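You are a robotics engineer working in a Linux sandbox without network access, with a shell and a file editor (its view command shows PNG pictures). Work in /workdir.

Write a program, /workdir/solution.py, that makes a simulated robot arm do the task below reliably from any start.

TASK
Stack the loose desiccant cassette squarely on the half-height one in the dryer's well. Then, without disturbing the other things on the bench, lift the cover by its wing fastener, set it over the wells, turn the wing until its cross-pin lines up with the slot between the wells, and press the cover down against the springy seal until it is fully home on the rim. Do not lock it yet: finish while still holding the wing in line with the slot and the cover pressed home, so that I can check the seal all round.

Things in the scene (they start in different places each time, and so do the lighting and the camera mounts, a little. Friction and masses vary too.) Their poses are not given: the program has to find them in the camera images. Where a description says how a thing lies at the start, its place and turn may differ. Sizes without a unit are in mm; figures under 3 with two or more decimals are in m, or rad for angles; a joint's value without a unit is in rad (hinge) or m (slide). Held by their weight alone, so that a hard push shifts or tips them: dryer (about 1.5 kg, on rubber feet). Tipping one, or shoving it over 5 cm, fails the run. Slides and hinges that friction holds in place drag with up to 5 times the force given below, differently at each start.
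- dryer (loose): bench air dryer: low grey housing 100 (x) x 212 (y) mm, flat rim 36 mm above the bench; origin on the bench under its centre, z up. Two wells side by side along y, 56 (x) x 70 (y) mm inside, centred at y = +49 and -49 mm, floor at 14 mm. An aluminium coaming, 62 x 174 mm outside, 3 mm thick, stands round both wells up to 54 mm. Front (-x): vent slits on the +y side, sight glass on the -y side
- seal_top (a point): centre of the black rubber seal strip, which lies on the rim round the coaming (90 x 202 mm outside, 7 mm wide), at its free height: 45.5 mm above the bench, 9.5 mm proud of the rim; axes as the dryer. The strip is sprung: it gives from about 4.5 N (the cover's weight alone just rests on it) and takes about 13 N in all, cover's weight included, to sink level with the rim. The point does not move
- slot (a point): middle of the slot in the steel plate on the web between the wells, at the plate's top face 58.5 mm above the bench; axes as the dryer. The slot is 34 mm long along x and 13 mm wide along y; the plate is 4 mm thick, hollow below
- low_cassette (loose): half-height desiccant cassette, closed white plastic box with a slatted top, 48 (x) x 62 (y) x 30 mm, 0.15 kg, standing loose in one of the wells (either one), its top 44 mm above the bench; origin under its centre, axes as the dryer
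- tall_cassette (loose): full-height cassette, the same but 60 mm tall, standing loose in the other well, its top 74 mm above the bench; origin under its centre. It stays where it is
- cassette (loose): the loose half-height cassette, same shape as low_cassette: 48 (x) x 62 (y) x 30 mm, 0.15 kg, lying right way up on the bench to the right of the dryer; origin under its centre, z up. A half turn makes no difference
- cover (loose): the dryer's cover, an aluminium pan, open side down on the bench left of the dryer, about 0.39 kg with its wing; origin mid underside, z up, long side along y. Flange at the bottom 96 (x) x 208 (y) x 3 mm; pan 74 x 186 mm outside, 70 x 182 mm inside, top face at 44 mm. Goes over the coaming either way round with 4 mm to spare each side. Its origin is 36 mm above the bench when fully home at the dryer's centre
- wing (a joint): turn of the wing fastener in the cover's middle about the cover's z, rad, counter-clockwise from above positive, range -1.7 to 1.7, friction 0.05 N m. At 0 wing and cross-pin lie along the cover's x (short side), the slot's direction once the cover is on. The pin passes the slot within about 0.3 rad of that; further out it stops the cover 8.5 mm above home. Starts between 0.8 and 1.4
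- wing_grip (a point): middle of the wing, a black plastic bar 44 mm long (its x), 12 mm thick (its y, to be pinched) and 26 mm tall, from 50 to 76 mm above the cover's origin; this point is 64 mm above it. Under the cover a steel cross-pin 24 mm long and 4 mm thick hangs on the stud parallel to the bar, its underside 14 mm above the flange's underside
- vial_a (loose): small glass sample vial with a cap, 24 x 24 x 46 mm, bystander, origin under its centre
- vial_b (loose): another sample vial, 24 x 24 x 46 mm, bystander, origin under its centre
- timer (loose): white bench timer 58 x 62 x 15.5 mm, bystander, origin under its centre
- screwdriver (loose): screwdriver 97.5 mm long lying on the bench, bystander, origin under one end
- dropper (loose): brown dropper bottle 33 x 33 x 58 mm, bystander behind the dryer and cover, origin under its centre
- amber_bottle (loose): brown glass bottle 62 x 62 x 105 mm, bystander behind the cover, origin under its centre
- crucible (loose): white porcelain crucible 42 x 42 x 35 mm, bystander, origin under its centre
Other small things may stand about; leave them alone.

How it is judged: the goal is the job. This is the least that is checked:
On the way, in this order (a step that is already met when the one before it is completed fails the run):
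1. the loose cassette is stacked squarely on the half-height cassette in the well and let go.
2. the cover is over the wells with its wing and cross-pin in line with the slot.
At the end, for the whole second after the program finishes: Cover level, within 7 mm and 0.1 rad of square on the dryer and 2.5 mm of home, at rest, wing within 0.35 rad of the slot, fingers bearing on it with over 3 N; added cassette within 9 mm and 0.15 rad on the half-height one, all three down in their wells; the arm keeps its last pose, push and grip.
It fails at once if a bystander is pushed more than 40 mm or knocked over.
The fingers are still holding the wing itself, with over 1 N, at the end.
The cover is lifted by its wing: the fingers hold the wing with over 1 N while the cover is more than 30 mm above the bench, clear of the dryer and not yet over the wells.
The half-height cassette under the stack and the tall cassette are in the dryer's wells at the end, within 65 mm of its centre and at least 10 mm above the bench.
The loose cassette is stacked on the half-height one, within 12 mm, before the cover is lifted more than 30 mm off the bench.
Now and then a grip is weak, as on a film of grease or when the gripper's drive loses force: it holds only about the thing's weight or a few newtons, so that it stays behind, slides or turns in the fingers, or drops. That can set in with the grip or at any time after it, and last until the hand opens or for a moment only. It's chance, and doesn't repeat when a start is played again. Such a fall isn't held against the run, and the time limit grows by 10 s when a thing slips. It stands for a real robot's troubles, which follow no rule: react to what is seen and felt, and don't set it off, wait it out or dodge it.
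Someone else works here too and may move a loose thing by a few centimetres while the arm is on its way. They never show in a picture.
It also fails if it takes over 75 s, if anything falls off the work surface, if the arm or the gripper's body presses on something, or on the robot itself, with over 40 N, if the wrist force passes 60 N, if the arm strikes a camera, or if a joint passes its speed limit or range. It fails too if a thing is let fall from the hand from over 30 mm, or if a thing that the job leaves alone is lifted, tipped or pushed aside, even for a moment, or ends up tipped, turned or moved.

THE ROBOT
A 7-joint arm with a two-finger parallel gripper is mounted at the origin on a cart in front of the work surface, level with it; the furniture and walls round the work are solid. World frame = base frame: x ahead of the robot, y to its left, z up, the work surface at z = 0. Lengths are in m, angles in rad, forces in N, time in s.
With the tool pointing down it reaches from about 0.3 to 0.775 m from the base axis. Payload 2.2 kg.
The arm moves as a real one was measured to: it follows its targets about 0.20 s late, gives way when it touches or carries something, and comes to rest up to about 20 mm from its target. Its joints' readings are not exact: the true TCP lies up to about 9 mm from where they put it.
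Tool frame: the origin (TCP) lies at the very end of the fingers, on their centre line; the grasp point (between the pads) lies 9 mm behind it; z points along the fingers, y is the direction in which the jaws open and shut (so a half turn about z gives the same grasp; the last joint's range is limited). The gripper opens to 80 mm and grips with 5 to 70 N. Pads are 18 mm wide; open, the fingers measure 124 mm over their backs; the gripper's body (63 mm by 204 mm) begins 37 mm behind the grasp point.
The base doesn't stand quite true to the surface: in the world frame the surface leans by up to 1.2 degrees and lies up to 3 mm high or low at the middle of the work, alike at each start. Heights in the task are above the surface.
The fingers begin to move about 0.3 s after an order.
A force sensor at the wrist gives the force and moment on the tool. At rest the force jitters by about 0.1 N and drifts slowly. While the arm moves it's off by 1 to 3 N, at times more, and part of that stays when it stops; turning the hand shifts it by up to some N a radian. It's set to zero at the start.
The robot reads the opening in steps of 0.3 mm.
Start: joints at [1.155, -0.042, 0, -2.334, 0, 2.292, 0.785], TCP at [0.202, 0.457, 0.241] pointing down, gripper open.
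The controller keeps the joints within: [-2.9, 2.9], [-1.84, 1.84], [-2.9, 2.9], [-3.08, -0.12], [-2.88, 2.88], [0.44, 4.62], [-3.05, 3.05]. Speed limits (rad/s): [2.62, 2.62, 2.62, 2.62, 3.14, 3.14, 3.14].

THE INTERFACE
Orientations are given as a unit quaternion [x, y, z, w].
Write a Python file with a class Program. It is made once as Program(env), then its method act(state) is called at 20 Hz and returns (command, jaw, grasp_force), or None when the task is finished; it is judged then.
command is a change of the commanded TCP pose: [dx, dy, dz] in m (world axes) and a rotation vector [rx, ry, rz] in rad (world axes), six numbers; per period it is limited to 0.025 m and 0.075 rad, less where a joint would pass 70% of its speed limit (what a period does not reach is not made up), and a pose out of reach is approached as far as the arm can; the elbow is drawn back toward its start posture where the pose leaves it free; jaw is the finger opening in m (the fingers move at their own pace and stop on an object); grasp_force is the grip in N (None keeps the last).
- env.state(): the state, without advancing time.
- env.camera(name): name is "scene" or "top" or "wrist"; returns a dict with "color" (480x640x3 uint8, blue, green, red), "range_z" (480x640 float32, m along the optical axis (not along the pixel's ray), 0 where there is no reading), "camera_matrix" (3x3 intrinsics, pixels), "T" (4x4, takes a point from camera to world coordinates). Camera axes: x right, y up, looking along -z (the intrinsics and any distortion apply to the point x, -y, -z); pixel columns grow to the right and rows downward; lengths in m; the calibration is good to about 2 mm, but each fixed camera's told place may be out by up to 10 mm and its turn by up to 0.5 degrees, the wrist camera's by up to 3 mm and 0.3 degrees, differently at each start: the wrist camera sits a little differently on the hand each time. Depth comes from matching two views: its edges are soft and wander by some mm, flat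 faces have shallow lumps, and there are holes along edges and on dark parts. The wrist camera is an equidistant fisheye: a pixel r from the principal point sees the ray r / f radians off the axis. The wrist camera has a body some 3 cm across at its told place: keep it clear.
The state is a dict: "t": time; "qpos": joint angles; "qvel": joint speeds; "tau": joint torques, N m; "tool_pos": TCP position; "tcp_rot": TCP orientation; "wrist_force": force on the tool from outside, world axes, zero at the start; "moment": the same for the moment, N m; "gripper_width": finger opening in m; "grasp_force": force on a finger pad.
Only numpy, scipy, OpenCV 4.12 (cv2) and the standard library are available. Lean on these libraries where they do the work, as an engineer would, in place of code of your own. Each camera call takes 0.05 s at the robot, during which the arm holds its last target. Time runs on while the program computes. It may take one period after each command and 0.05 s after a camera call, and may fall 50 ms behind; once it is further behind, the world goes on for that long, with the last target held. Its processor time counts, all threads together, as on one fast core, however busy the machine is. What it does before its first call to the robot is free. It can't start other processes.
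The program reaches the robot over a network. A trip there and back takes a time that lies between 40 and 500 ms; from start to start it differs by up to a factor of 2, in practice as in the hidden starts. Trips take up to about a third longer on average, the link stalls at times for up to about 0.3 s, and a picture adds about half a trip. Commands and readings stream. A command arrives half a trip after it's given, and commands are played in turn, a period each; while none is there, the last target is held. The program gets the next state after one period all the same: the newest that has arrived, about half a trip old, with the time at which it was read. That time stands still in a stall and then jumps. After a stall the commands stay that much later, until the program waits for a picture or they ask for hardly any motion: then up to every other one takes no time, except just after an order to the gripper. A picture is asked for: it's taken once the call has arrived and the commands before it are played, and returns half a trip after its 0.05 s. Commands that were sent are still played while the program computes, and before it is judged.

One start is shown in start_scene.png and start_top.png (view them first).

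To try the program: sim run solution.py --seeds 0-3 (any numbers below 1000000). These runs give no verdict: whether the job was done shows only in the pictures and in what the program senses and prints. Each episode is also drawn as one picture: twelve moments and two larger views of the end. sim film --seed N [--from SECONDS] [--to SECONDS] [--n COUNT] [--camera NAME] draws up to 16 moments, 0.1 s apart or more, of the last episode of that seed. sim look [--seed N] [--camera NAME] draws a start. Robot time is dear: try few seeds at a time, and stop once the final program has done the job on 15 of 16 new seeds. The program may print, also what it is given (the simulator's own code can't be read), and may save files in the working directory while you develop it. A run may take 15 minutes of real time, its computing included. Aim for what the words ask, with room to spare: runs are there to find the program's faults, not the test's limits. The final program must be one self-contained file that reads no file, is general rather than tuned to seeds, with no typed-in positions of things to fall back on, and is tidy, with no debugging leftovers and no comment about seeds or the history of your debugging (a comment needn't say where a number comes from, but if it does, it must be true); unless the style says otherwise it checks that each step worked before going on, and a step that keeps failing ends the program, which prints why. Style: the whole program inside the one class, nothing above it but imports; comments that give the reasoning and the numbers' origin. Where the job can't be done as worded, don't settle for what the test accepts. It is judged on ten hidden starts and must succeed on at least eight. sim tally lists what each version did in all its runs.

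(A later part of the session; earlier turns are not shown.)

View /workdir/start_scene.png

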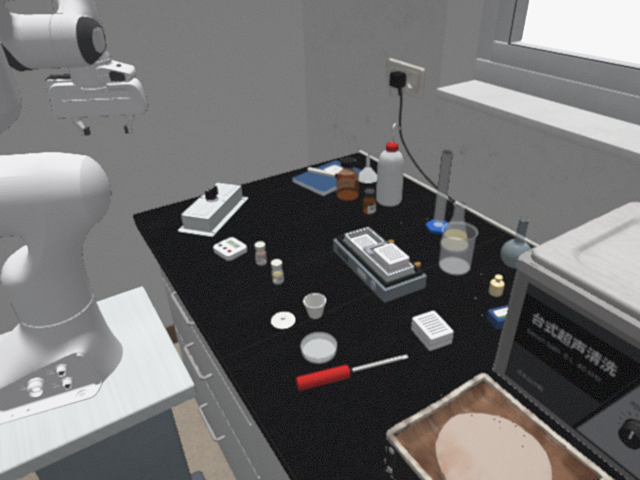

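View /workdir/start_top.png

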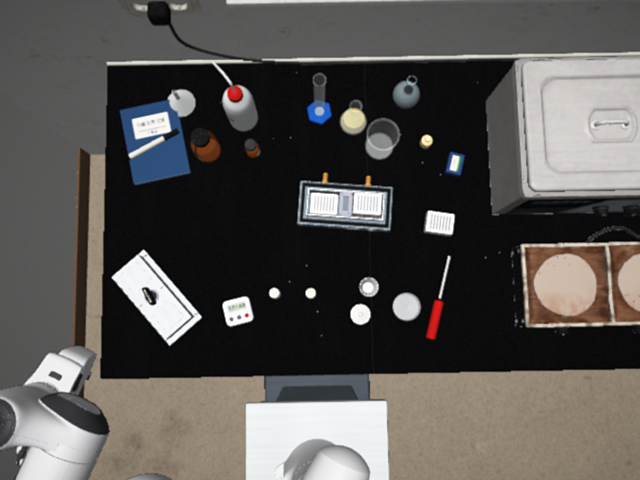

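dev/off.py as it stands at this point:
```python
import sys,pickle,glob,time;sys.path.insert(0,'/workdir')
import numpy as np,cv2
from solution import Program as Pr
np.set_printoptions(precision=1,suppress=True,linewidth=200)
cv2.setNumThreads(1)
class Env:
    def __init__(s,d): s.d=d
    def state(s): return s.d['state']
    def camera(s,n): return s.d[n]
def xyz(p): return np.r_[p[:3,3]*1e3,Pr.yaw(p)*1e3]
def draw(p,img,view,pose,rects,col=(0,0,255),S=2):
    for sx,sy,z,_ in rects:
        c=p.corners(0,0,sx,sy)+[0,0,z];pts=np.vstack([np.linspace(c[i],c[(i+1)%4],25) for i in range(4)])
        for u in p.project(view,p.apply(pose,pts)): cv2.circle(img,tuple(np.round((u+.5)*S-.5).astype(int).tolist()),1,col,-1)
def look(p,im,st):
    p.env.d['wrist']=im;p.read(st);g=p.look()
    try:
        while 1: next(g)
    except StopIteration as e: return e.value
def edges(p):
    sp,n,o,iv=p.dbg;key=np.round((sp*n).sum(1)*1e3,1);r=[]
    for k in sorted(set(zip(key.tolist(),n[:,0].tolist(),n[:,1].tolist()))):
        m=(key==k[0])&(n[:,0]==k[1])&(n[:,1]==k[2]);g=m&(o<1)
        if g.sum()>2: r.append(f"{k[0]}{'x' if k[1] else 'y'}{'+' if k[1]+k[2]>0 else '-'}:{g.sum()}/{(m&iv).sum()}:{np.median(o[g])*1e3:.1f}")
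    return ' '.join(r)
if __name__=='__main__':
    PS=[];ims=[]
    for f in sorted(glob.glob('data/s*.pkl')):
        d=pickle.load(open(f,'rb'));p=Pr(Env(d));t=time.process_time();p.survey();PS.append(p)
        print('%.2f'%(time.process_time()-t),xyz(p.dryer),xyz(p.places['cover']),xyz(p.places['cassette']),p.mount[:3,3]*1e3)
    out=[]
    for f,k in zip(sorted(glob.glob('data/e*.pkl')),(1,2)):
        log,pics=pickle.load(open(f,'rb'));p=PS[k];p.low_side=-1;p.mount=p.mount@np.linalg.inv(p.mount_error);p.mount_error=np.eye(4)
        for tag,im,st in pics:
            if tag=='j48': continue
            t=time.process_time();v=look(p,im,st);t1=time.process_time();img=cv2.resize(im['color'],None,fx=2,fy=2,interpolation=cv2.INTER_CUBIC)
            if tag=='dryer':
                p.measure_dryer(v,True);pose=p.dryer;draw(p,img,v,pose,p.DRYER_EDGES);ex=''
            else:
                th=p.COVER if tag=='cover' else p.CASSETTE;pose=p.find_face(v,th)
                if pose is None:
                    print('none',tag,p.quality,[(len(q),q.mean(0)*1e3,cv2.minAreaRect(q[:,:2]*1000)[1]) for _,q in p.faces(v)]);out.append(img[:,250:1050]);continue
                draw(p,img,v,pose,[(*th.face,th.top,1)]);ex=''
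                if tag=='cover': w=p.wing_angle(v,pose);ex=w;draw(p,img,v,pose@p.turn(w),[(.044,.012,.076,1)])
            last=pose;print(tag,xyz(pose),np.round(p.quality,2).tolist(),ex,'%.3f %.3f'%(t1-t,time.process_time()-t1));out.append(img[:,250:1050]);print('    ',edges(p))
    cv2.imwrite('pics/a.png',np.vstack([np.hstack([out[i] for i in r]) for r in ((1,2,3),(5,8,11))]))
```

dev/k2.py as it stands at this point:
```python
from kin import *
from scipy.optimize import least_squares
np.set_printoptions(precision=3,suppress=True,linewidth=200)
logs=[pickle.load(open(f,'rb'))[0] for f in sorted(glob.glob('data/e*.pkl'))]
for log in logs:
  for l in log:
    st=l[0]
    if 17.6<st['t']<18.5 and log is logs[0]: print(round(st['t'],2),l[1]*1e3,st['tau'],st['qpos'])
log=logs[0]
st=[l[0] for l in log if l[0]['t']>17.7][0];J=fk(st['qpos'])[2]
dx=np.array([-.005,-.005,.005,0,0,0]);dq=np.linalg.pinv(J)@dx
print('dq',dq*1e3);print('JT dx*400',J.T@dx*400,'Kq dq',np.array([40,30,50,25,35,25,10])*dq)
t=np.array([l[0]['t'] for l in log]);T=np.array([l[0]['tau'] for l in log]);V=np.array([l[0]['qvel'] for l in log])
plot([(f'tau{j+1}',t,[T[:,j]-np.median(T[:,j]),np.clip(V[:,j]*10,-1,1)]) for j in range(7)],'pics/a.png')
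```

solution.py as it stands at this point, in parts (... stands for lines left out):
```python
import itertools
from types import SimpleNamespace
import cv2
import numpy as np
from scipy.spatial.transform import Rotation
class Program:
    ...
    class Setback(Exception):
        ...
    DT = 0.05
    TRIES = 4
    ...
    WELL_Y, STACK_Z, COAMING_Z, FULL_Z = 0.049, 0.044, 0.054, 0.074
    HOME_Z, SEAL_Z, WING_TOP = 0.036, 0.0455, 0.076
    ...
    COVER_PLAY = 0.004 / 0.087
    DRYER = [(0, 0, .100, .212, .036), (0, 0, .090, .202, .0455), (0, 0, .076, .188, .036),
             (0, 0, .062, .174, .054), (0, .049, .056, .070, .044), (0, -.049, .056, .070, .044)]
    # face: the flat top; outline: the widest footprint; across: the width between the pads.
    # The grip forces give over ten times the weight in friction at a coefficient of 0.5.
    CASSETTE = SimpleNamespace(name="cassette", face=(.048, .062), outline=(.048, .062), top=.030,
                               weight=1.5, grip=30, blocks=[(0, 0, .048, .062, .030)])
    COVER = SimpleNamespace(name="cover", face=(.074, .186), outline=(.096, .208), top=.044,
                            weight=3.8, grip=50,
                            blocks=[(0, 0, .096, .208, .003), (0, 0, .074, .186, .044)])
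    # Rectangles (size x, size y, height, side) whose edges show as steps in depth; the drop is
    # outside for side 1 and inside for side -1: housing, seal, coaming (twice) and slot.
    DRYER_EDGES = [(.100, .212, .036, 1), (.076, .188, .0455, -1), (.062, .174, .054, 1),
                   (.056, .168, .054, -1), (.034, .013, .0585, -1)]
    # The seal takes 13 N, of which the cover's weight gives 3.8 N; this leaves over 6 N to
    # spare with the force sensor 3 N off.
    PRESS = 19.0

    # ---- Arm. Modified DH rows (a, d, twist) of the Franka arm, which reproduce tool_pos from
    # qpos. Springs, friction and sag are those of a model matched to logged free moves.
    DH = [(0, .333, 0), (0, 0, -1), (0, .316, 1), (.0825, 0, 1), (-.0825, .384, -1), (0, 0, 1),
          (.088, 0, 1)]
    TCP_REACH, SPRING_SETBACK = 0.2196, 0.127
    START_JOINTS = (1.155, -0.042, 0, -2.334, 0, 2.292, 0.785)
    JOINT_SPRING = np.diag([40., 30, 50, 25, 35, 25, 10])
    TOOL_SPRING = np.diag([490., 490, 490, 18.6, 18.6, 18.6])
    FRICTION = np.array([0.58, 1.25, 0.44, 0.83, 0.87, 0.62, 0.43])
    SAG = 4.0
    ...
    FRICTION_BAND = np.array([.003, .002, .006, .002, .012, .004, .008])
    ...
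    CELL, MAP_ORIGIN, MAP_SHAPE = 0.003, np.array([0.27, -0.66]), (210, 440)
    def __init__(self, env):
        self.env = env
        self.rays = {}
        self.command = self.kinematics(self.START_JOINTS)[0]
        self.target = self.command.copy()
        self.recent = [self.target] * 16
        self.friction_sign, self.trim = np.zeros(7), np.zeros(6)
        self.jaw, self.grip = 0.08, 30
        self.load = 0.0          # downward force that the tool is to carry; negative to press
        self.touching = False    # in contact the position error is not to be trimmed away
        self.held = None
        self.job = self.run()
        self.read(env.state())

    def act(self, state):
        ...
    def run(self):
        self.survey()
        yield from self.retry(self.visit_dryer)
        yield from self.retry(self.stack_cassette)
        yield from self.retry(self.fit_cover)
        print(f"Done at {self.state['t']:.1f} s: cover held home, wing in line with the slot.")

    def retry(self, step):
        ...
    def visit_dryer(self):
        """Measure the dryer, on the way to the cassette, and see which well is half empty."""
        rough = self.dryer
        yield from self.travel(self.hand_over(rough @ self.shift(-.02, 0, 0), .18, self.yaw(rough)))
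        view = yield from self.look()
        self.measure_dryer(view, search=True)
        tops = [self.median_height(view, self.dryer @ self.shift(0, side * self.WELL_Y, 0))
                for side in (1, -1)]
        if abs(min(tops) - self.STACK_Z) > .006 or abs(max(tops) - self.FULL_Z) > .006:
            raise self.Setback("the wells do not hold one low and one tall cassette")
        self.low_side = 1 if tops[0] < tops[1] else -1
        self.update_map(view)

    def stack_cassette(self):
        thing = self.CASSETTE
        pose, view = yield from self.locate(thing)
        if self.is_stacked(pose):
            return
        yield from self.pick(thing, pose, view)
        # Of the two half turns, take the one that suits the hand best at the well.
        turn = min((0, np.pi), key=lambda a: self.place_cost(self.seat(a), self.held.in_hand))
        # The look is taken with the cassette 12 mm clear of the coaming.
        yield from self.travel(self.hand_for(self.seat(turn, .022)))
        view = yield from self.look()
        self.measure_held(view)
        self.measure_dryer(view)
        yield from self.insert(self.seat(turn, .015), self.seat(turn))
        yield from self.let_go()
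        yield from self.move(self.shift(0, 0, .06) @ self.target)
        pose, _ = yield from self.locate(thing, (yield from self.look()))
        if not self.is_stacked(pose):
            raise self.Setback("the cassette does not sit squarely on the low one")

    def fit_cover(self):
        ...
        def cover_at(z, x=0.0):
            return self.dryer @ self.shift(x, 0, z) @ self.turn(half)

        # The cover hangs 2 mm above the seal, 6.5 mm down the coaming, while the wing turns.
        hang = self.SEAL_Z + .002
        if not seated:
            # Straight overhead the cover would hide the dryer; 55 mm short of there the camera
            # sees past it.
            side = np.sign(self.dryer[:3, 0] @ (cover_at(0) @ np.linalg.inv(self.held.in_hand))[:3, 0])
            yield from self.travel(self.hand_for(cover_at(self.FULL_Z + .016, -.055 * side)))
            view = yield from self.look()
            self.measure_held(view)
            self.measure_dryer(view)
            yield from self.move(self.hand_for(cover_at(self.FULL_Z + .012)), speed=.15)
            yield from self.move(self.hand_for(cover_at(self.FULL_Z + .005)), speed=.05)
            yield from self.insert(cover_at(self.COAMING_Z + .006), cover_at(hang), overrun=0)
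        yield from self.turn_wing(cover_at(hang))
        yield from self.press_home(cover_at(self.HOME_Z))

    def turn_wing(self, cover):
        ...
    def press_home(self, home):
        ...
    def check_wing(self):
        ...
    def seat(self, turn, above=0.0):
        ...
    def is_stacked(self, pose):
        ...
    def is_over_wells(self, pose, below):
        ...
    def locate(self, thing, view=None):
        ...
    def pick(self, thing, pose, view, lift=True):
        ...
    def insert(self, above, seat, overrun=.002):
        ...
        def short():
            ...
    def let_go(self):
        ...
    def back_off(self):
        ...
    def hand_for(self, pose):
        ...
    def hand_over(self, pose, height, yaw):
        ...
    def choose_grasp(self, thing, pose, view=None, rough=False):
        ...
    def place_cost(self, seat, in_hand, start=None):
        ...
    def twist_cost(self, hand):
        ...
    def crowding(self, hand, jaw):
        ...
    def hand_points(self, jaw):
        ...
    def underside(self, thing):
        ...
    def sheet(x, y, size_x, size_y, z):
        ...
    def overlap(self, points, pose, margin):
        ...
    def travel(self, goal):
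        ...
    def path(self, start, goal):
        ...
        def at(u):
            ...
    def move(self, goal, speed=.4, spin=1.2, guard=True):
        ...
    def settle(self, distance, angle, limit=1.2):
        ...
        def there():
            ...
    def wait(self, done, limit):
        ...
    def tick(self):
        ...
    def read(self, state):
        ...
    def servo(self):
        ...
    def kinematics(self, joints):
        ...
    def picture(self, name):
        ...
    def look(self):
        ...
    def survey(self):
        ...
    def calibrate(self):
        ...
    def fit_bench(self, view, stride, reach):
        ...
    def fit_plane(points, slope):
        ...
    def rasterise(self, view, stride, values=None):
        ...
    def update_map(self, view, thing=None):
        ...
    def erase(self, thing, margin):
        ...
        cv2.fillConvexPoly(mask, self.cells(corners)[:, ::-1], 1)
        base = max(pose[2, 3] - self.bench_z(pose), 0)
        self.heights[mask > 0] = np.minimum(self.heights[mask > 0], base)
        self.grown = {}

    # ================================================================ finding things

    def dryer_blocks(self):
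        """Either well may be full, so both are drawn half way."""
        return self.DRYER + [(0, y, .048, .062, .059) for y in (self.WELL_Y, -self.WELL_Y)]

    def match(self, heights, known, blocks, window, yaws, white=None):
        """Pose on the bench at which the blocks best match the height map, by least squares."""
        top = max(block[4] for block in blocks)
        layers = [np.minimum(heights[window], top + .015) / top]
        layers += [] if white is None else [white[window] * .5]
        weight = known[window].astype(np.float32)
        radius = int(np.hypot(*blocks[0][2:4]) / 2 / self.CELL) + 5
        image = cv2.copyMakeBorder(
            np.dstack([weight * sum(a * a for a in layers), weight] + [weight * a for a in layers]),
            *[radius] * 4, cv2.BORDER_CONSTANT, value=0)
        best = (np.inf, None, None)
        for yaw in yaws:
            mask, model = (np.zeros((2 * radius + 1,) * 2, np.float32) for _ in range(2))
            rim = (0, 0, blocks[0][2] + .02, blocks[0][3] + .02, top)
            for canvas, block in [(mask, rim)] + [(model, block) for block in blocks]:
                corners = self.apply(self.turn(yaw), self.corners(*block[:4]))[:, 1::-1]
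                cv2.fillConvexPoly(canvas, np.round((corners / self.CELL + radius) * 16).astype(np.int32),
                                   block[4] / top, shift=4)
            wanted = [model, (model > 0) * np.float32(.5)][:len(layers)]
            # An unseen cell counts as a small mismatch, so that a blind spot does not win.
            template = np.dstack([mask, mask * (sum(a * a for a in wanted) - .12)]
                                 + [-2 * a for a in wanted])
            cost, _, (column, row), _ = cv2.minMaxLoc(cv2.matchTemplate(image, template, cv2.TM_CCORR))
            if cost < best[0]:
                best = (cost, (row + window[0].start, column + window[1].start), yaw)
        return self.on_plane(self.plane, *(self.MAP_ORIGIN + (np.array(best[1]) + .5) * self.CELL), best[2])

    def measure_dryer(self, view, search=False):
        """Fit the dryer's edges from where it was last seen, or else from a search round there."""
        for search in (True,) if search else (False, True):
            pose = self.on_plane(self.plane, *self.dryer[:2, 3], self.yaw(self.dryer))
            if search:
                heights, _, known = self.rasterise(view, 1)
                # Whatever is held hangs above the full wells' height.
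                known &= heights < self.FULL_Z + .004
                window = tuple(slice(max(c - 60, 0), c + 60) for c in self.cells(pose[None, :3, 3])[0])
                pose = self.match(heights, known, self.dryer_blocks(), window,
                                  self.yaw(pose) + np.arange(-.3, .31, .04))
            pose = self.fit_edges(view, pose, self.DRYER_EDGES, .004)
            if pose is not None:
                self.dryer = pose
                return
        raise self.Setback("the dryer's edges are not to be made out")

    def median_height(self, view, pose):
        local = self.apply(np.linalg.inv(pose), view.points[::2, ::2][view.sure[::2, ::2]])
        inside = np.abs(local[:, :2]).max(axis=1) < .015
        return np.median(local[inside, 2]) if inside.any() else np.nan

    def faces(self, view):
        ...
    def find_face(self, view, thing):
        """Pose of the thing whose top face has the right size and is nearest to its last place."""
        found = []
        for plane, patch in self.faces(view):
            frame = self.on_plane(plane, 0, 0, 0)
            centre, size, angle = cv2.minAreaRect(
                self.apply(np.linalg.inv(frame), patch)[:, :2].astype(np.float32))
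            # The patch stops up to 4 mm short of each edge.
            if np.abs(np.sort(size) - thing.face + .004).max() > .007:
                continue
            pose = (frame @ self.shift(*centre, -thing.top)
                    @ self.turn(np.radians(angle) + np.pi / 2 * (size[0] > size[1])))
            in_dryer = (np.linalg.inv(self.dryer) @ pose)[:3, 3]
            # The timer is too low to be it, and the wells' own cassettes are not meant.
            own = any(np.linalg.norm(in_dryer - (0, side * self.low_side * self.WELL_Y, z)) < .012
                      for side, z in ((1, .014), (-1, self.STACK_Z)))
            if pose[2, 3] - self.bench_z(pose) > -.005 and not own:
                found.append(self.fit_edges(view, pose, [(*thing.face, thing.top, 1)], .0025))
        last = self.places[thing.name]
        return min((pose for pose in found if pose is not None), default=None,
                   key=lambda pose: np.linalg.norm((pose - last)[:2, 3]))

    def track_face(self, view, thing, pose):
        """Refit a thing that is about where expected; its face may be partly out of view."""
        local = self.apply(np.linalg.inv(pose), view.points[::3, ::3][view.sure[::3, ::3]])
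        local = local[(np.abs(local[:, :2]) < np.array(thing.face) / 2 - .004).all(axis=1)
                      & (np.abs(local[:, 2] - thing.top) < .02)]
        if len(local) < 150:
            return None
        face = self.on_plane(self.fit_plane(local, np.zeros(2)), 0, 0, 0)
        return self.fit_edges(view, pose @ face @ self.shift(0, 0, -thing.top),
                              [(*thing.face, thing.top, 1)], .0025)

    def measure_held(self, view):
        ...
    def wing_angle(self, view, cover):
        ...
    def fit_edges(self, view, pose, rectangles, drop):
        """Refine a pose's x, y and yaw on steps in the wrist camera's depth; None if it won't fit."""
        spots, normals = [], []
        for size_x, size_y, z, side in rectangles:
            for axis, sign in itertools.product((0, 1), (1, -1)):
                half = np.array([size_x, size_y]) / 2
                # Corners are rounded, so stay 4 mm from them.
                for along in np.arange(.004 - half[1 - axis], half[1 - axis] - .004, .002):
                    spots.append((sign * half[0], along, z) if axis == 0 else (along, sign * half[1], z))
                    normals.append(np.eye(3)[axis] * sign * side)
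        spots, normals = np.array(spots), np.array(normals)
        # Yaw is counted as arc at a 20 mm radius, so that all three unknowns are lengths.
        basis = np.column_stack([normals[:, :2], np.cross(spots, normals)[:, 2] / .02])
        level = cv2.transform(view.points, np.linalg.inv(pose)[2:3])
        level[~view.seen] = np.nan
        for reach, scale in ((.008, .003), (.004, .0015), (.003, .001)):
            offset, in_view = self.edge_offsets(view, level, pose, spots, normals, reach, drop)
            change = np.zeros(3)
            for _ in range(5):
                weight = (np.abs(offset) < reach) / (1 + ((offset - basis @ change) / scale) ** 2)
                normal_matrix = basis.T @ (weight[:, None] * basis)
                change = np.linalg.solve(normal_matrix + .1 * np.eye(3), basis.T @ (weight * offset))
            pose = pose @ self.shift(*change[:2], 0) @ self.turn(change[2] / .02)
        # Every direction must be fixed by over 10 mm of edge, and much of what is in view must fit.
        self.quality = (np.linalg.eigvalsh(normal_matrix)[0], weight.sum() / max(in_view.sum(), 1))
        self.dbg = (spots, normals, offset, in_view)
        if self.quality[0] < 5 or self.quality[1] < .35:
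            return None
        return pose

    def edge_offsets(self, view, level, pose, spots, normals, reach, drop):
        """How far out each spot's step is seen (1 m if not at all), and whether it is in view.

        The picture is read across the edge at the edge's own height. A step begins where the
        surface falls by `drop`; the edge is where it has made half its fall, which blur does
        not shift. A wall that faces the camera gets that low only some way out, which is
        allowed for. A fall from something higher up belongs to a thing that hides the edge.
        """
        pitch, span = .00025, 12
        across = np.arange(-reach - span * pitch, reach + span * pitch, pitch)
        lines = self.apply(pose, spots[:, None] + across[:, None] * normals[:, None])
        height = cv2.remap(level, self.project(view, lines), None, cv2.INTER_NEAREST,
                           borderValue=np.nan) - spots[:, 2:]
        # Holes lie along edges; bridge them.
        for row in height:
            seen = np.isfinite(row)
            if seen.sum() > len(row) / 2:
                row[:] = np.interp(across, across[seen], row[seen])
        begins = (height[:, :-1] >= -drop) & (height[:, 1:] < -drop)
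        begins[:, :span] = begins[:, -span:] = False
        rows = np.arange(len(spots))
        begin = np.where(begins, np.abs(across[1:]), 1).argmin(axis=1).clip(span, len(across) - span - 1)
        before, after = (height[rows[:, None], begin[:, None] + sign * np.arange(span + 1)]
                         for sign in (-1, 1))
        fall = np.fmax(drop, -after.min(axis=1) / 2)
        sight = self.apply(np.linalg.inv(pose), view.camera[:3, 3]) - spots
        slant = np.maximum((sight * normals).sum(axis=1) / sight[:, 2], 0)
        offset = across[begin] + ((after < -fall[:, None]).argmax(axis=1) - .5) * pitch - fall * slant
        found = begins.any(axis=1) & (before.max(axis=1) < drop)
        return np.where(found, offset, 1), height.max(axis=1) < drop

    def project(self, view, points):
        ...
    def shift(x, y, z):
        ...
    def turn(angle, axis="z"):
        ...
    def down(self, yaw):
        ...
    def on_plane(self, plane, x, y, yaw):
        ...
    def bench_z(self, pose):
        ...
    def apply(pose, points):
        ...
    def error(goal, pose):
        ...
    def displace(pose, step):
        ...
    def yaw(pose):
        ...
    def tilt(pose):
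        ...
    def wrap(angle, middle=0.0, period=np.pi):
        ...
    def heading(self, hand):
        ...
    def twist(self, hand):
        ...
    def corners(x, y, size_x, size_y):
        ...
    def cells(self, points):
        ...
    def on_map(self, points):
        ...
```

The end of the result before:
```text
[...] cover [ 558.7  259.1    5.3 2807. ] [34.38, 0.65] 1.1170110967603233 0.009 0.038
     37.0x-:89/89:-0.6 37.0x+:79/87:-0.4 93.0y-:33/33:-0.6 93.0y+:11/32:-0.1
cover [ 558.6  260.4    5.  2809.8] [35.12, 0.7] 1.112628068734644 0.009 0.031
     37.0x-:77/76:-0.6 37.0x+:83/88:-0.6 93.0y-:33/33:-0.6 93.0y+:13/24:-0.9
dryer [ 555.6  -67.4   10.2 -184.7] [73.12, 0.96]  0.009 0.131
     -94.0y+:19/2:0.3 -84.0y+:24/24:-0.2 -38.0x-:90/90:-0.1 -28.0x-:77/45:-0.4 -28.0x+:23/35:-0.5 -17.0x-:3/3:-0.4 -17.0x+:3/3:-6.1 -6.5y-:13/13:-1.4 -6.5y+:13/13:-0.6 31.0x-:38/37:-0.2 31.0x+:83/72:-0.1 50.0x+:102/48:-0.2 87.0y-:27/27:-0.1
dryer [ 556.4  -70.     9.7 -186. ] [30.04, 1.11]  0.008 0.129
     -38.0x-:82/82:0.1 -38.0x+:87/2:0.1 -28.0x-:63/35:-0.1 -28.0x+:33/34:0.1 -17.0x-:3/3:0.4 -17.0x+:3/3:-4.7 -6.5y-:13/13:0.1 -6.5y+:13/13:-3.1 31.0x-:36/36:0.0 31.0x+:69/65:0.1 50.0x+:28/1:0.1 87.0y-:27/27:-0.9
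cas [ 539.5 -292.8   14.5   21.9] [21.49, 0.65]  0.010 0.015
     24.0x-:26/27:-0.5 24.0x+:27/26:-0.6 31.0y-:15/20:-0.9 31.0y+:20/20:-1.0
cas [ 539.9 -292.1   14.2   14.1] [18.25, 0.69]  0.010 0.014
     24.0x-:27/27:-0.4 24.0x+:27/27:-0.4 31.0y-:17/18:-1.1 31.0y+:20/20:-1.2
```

```bash
cd /workdir; python3 - <<'E'
s=open('solution.py').read()
def rep(a,b,n=1):
    global s
    assert s.count(a)>=1,a
    s=s.replace(a,b)
def between(a,b,new):
    global s
    i=s.index(a);j=s.index(b,i);s=s[:i]+new+s[j:]
between("    DRYER = [","    # face:","""    # The slot plate's 29 mm width was read off the wrist pictures.
    DRYER = [(0, 0, .100, .212, .036), (0, 0, .090, .202, .0455), (0, 0, .076, .188, .036),
             (0, 0, .062, .174, .054), (0, 0, .056, .168, .036), (0, 0, .056, .029, .0585),
             (0, 0, .034, .013, .036)]
""")
between("    # Rectangles (size x","    # The seal takes","""    # Rectangles (size x, size y, height, wall) whose edges show as steps in depth: housing, seal,
    # coaming (twice) and slot. The wall goes down outside the rectangle or, if negative, inside.
    DRYER_EDGES = [(.100, .212, .036, .036), (.076, .188, .0455, -.0095), (.062, .174, .054, .018),
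                   (.056, .168, .054, -.04), (.034, .013, .0585, -.004)]
""")
between("        self.measure_dryer(view, search=True)","        self.update_map(view)\n\n    def stack","""        self.measure_dryer(view)
        tops = [self.median_height(view, self.dryer @ self.shift(0, side * self.WELL_Y, 0))
                for side in (1, -1)]
        if not np.allclose(sorted(tops), (self.STACK_Z, self.FULL_Z), atol=.006):
            raise self.Setback("the wells do not hold one low and one tall cassette")
        self.low_side = 1 if tops[0] < tops[1] else -1
        self.well_tops = dict(zip((1, -1), tops))
""")
rep("        self.held = None\n        self.job","        self.held = None\n        # Until it is seen which well is the full one, both are taken as half way.\n        self.well_tops = {1: .059, -1: .059}\n        self.job")
rep("        yield from self.retry(self.stack_cassette)\n","        yield from self.retry(self.stack_cassette)\n        self.well_tops[self.low_side] = self.FULL_Z\n")
between("    def dryer_blocks","    def match","""    def dryer_blocks(self):
        return self.DRYER + [(0, side * self.WELL_Y, *self.CASSETTE.face, top)
                             for side, top in self.well_tops.items()]

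""")
between("    def measure_dryer","    def median_height",'''    def measure_dryer(self, view):
        """Fit the dryer's edges where it was last seen and, as it may have been moved, where the
        heights within 60 mm of there match it best. The fit with more edge in it counts."""
        last = self.on_plane(self.plane, *self.dryer[:2, 3], self.yaw(self.dryer))
        heights, _, known = self.rasterise(view, 2)
        # Whatever is held hangs above the full wells' height.
        known &= heights < self.FULL_Z + .004
        reach = round((.06 + .106) / self.CELL)
        window = tuple(slice(max(c - reach, 0), c + reach) for c in self.cells(last[None, :3, 3])[0])
        matched = self.match(heights, known, self.dryer_blocks(), window,
                             self.yaw(last) + np.arange(-.25, .26, .05))
        pose, _ = max((self.fit_edges(view, start, self.DRYER_EDGES, .004) for start in (last, matched)),
                      key=lambda fit: fit[1])
        if pose is None:
            raise self.Setback("the dryer's edges are not to be made out")
        self.dryer = pose

''')
rep("[(*thing.face, thing.top, 1)], .0025))","[(*thing.face, thing.top, thing.top)], .0025)[0])")
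rep("[(*thing.face, thing.top, 1)], .0025)\n","[(*thing.face, thing.top, thing.top)], .0025)[0]\n")
rep('''in the wrist camera's depth; None if it won't fit."""
        spots, normals = [], []
        for size_x, size_y, z, side in''','''in the wrist camera's depth.

        Gives the pose, or None if it won't fit, and the number of spots on the edges that fit.
        """
        spots, normals, walls = [], [], []
        for size_x, size_y, z, wall in''')
rep("* sign * side)\n        spots, normals = np.array(spots), np.array(normals)","* sign * np.sign(wall))\n                    walls.append(abs(wall))\n        spots, normals = np.array(spots), np.array(normals)")
rep("spots, normals, reach, drop)","spots, normals, walls, reach, drop)")
between("        # Every direction must be fixed","    def edge_offsets",'''        # Every direction must be fixed by over 10 mm of edge, and along either axis much of the
        # edge that is in view must fit.
        share = min(weight[along].sum() / max(in_view[along].sum(), 1) for along in (normals != 0).T[:2])
        self.quality = (np.linalg.eigvalsh(normal_matrix)[0], share)
        self.dbg = (spots, normals, offset, in_view)
        if np.linalg.eigvalsh(normal_matrix)[0] < 5 or share < .3:
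            return None, 0
        return pose, weight.sum()

''')
rep("""        offset = across[begin] + ((after < -fall[:, None]).argmax(axis=1) - .5) * pitch - fall * slant
""","""        offset = (across[begin] + ((after < -fall[:, None]).argmax(axis=1) - .5) * pitch
                  - np.minimum(fall, walls) * slant)
""")
rep("np.where(found, offset, 1), height.max(axis=1) < drop","np.where(found, offset, 1), found | (height.max(axis=1) < drop)")
open('solution.py','w').write(s)
s=open('dev/off.py').read()
rep("p.measure_dryer(v,True);","p.measure_dryer(v);p.well_tops={1:.074,-1:.044};")
open('dev/off.py','w').write(s)
E
OMP_NUM_THREADS=1 python3 dev/off.py | grep -A1 dryer
cat > dev/mk.py <<'E'
# builds dev/dbg.py: the solution plus recording
s=open('/workdir/solution.py').read()
s+='''

import pickle as _pk, os as _os, time as _tm
_P=Program
class Program(_P):
    def __init__(s,env):
        s.LOG=[];s.PICS=[];s.OUT=[];s.ID=_os.getpid()
        class E:
            state=staticmethod(env.state)
            def camera(_,n):
                im=env.camera(n);s.PICS.append(dict(name=n,im=im,st=s.state,held=None if s.held is None else (s.held.thing.name,s.held.in_hand.copy()),dryer=getattr(s,'dryer',None),places=dict(getattr(s,'places',{})),plane=getattr(s,'plane',None),tops=dict(s.well_tops)));return im
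        super().__init__(E())
    def say(s,*a): print('  %.1f'%s.state['t'],*a)
    def f(s,p): return '[%.1f %.1f %.1f | %.3f t%.3f]'%(*p[:3,3]*1e3,s.wrap(s.yaw(p)),s.tilt(p))
    def act(s,st):
        r=super().act(st)
        s.LOG.append((st,s.target.copy(),s.command.copy(),s.jaw,s.load,s.trim.copy()))
        if r is None:
            for p in s.PICS: p['im']=dict(p['im'],range_z=(p['im']['range_z'].clip(0,3)*2e4).astype('uint16'))
            _pk.dump((s.LOG,s.PICS),open('/workdir/data/r%d.pkl'%s.ID,'wb'));print('  log r%d'%s.ID)
        return r
    def measure_dryer(s,v):
        o=s.dryer;super().measure_dryer(v);s.say('dryer moved',s.f(np.linalg.inv(o)@s.dryer),'q%.0f %.2f'%s.quality)
    def measure_held(s,v):
        o=s.held.in_hand
        try: super().measure_held(v)
        finally: s.say('held d',s.f(np.linalg.inv(o)@s.held.in_hand),'on dryer',s.f(np.linalg.inv(s.dryer)@s.held.pose),'q%.0f %.2f'%s.quality,'gf %.0f'%s.state['grasp_force'])
    def is_stacked(s,p):
        s.say('cassette vs seat',s.f(np.linalg.inv(s.seat(0))@p));return super().is_stacked(p)
    def choose_grasp(s,t,p,v=None,rough=False):
        g,w=super().choose_grasp(t,p,v,rough)
        if not rough: s.say('grasp',t.name,s.f(p),'w',w,'hd %.2f lean %.2f'%(s.heading(g),np.pi-s.tilt(g)),'crowd',s.crowding(g,min(.08,w+.02)))
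        return g,w
'''
open('/workdir/dev/dbg.py','w').write(s)
E
python3 dev/mk.py; sim run dev/dbg.py --seeds 0,2
```

```text
dryer [ 621.5  -46.9    9.3 -224.7] [92.33, 0.79]  0.011 0.132
     -94.0y+:29/29:0.1 -84.0y+:23/24:-0.2 -38.0x-:90/90:-0.1 -28.0x-:70/71:-0.4 -28.0x+:33/37:-0.4 -17.0x-:3/3:0.1 -17.0x+:3/3:-0.7 -6.5y-:13/13:-0.2 -6.5y+:13/13:-0.1 31.0x-:38/38:0.4 31.0x+:83/83:-0.1 50.0x+:102/102:0.0 87.0y-:27/27:-0.1
dryer [ 622.1  -49.9    9.3 -224.9] [44.73, 0.57]  0.008 0.126
     -84.0y+:8/24:-0.5 -38.0x-:82/82:-0.3 -38.0x+:86/86:-0.3 -28.0x-:61/62:0.0 -28.0x+:34/34:-0.4 -17.0x-:3/3:0.4 -17.0x+:3/3:0.1 -6.5y-:13/13:-0.4 -6.5y+:13/13:0.8 31.0x-:37/37:0.4 31.0x+:69/69:0.1 50.0x+:30/30:0.6 87.0y-:27/27:0.6
--
dryer [ 555.5  -67.5   10.2 -185.1] [80.09, 0.76]  0.009 0.128
     -94.0y+:19/20:0.3 -84.0y+:24/24:-0.2 -38.0x-:90/90:-0.1 -28.0x-:77/77:-0.4 -28.0x+:23/35:-0.4 -17.0x-:3/3:-0.4 -17.0x+:3/3:-0.7 -6.5y-:13/13:0.0 -6.5y+:13/13:-0.6 31.0x-:38/38:-0.2 31.0x+:83/83:-0.1 50.0x+:102/102:-0.2 87.0y-:27/27:-0.4 87.0y+:3/3:-0.9
dryer [ 556.4  -70.     9.7 -185.9] [43.45, 0.55]  0.009 0.126
     -84.0y+:4/24:-0.7 -38.0x-:83/83:0.1 -38.0x+:86/86:-0.1 -28.0x-:62/63:-0.1 -28.0x+:33/34:0.1 -17.0x-:3/3:0.4 -17.0x+:3/3:-0.1 -6.5y-:13/13:0.4 -6.5y+:13/13:0.0 31.0x-:36/36:0.1 31.0x+:69/69:-0.1 50.0x+:27/27:-0.1 87.0y-:27/27:-0.4
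seed 0: ran (34.09 s, 0.82 s of it while the program computed)
  peaks (forces smoothed over 0.04 s; joint_speed as a share of its limit): {'wrist_N': 1.29, 'joint_speed': 0.51}
  printed:
      6.3 dryer moved [-1.9 -1.0 5.3 | 0.077 t0.009] q89 0.78
      8.9 cassette vs seat [-133.8 -326.5 -43.9 | -0.384 t0.014]
    8.9 s, stack_cassette: there is no room to grip the cassette
      10.6 cassette vs seat [-133.8 -326.6 -43.9 | -0.381 t0.016]
    10.6 s, stack_cassette: there is no room to grip the cassette
      12.3 cassette vs seat [-133.6 -327.0 -43.8 | -0.393 t0.016]
      12.3 grasp cassette [409.9 -383.9 15.4 | -0.617 t0.029] w 0.048 hd 0.95 lean 0.53 crowd 6
    19.2 s, stack_cassette: there is no room to grip the cassette
      24.4 cassette vs seat [-133.8 -327.7 -43.8 | -0.379 t0.018]
      24.4 grasp cassette [409.6 -384.5 15.4 | -0.602 t0.031] w 0.048 hd 0.97 lean 0.53 crowd 6
    31.6 s, stack_cassette: there is no room to grip the cassette
    Stopped at 32.6 s: stack_cassette failed 4 times, last because there is no room to grip the cassette
      log r1405
seed 2: stopped at 19.76 s: the program stopped with an error, or used up its computing time (19.76 s, 0.82 s of it while the program computed)
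  peaks (forces smoothed over 0.04 s; joint_speed as a share of its limit): {'wrist_N': 2.13, 'joint_speed': 0.35}; upsets: ['cassette was moved 19 mm at 7.8 s']
  printed:
    Traceback (most recent call last):
      File "/workdir/dev/dbg.py", line 987, in act
        r=super().act(st)
      File "/workdir/dev/dbg.py", line 85, in act
        next(self.job)
        ~~~~^^^^^^^^^^
      File "/workdir/dev/dbg.py", line 98, in run
        yield from self.retry(self.stack_cassette)
      File "/workdir/dev/dbg.py", line 106, in retry
        return (yield from step())
                ^^^^^^^^^^^^^^^^^
      File "/workdir/dev/dbg.py", line 139, in stack_cassette
        self.measure_dryer(view)
        ~~~~~~~~~~~~~~~~~~^^^^^^
      File "/workdir/dev/dbg.py", line 994, in measure_dryer
        o=s.dryer;super().measure_dryer(v);s.say('dryer moved',s.f(np.linalg.inv(o)@s.dryer),'q%.0f %.2f'%s.quality)
                  ~~~~~~~~~~~~~~~~~~~~~^^^
      File "/workdir/dev/dbg.py", line 734, in measure_dryer
        matched = self.match(heights, known, self.dryer_blocks(), window,
      File "/workdir/dev/dbg.py", line 720, in match
        cost, _, (column, row), _ = cv2.minMaxLoc(cv2.matchTemplate(image, template, cv2.TM_CCORR))
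                                                  ~~~~~~~~~~~~~~~~~^^^^^^^^^^^^^^^^^^^^^^^^^^^^^^^
    cv2.error: OpenCV(4.12.0) /io/opencv/modules/imgproc/src/templmatch.cpp:1168: error: (-215:Assertion failed) (depth == CV_8U || depth == CV_32F) && type == _templ.type() && _img.dims() <= 2 in function 'matchTemplate'
    
      6.2 dryer moved [-4.1 -4.5 2.4 | 0.014 t0.013] q87 0.79
      8.6 cassette vs seat [23.4 -174.0 -46.2 | 0.212 t0.007]
    8.6 s, stack_cassette: there is no room to grip the cassette
      11.8 cassette vs seat [24.7 -174.9 -45.7 | 0.183 t0.003]
      11.8 grasp cassette [540.4 -292.7 14.4 | -0.003 t0.030] w 0.062 hd -0.00 lean 0.03 crowd 0
      16.8 held d [-0.9 -0.6 -0.3 | 0.001 t0.005] on dryer [25.8 -225.2 18.9 | 0.185 t0.003] q13 0.51 gf 30
      19.3 held d [0.1 0.9 0.0 | 0.010 t0.004] on dryer [-1.4 -44.8 69.0 | 0.006 t0.004] q12 0.53 gf 30
seed 0 drawn, picture: /workdir/pics/film_10_0.png
seed 2 drawn, picture: /workdir/pics/film_10_2.png
2 run
```

```bash
cd /workdir; sed -i 's/                                 + \[-2 \* a for a in wanted\])/                                 + [-2 * a for a in wanted]).astype(np.float32)/; s/\*\[radius\] \* 4, cv2.BORDER_CONSTANT, value=0)/*[radius] * 4, cv2.BORDER_CONSTANT, value=0).astype(np.float32)/' solution.py
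cat > dev/rp.py <<'E'
from off import *
def load(n):
    LOG,PICS=pickle.load(open(f'/workdir/data/r{n}.pkl','rb'))
    for q in PICS: q['im']['range_z']=(q['im']['range_z']/2e4).astype('float32')
    p=Pr(Env(dict(state=LOG[0][0],wrist=PICS[0]['im'],top=PICS[1]['im'])));p.read(PICS[0]['st']);p.survey();return p,LOG,PICS
def drive(g):
    try:
        while 1: next(g)
    except StopIteration as e: return e.value
def view(p,q):
    p.dryer=q['dryer'];p.places=dict(q['places']);p.plane=q['plane'];p.well_tops=dict(q['tops']);return look(p,q['im'],q['st'])
def mapimg(p,hands=(),S=3):
    im=cv2.resize(cv2.applyColorMap((np.clip(p.heights/.12,0,1)*255).astype(np.uint8),cv2.COLORMAP_TURBO),None,fx=S,fy=S,interpolation=0)
    for g,j in hands:
        for x in p.apply(g,p.hand_points(j)[p.hand_points(j)[:,2]>-.073]): c=(x[:2]-p.MAP_ORIGIN)/p.CELL*S;cv2.circle(im,(int(c[1]),int(c[0])),0,(255,255,255))
    return im[::-1,::-1]
E
cat > dev/t1.py <<'E'
from rp import *
p,LOG,PICS=load(1405);a=mapimg(p)
print([(round(q['st']['t'],1),q['name']) for q in PICS])
v=view(p,PICS[2]);p.measure_dryer(v);p.update_map(v);p.low_side=-1
v=view(p,PICS[3]);pose=p.find_face(v,p.CASSETTE);p.places['cassette']=pose;p.update_map(v,p.CASSETTE)
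g=pose@p.turn(-np.pi/2)@p.shift(0,0,.015)@p.down(0)
cv2.imwrite('pics/a.png',np.vstack([a,mapimg(p,[(g,.068)])]))
E
python3 dev/t1.py
```

View /workdir/pics/a.png

```text
[(0.0, 'wrist'), (0.0, 'top'), (6.3, 'wrist'), (8.9, 'wrist'), (10.6, 'wrist'), (12.3, 'wrist'), (14.2, 'wrist'), (19.2, 'wrist'), (24.4, 'wrist'), (26.5, 'wrist'), (31.6, 'wrist')]
```

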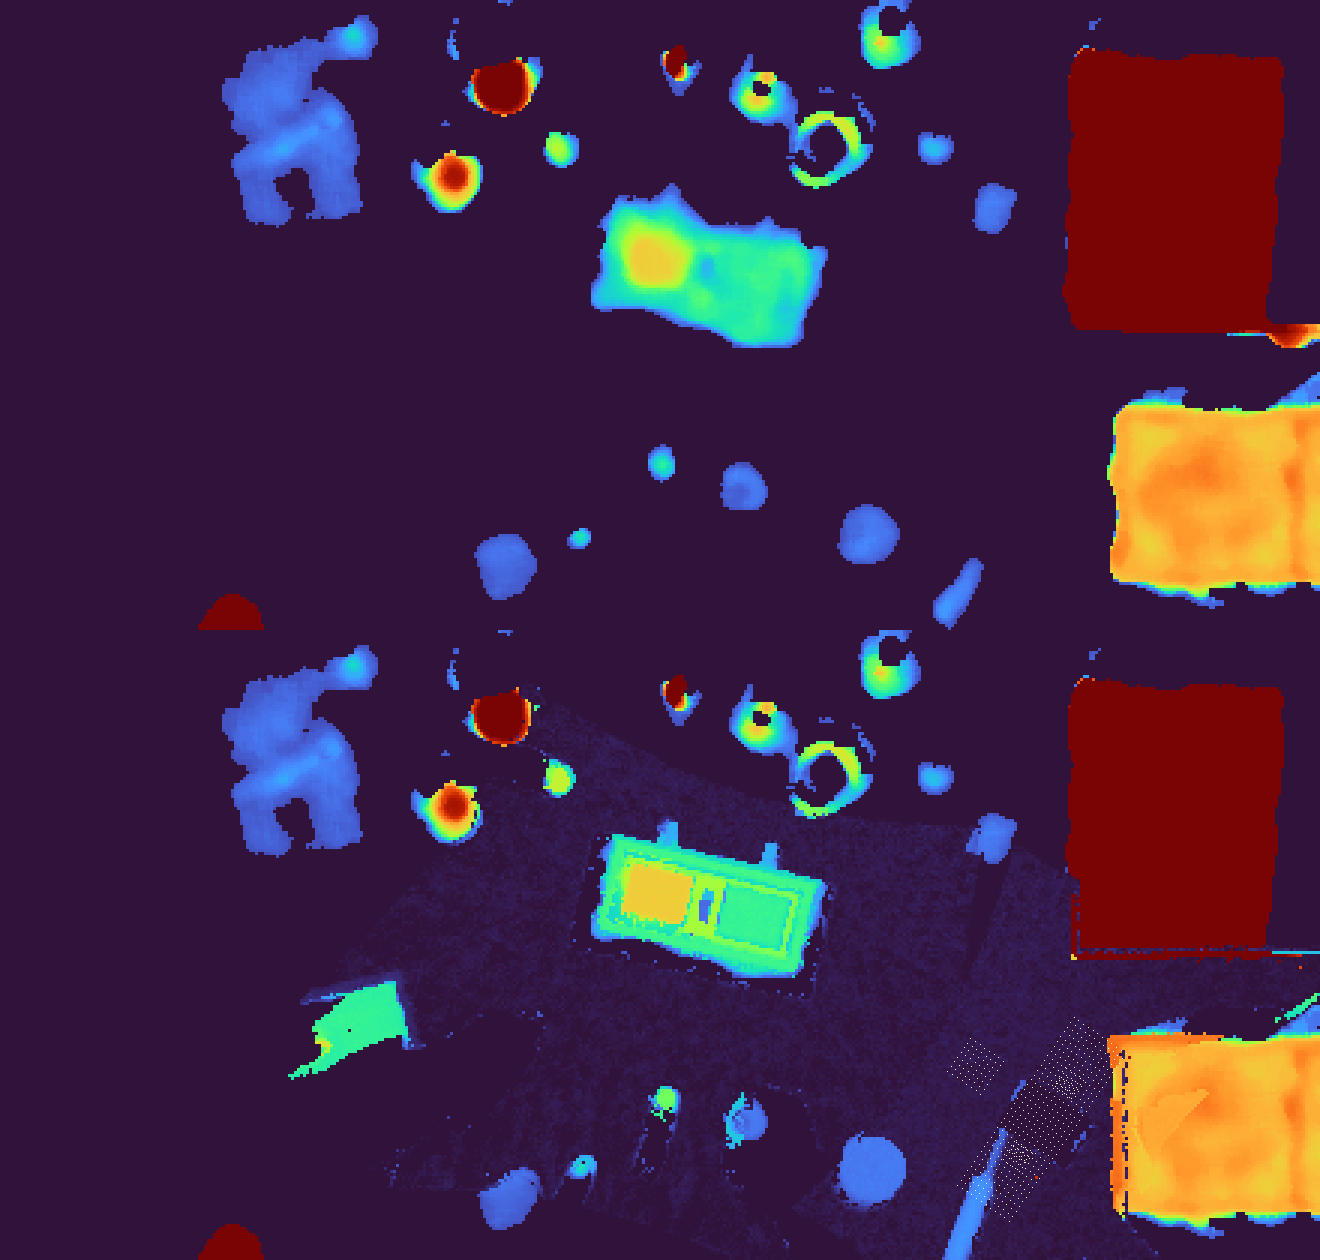

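```bash
cd /workdir; cat > dev/t2.py <<'E'
from rp import *
p,LOG,PICS=load(1405);ims=[]
for k in (3,4,6):
    v=view(p,PICS[k]);L=p.apply(np.linalg.inv(v.tool),v.points)
    m=v.sure&(L[...,2]<.012)&(np.linalg.norm(L,axis=2)<.14)
    print(m.sum(),(L[m][::max(1,m.sum()//12)]*1e3).round().tolist())
    im=PICS[k]['im']['color']//2;im[~v.sure]=(90,0,0);im[m]=(0,255,255);ims.append(im)
cv2.imwrite('pics/a.png',np.hstack(ims))
E
python3 dev/t2.py
```

View /workdir/pics/a.png

```text
0 []
1 [[-27.0, -114.0, -21.0]]
6726 [[118.0, -73.0, 8.0], [112.0, -52.0, 11.0], [111.0, 74.0, 12.0], [-13.0, 106.0, 7.0], [-17.0, 101.0, 3.0], [-28.0, 89.0, 12.0], [-23.0, 100.0, -1.0], [-29.0, 92.0, 2.0], [-30.0, 97.0, -3.0], [-33.0, 94.0, -4.0], [-24.0, 102.0, -18.0], [-48.0, 62.0, 1.0], [-52.0, 63.0, -2.0]]
```

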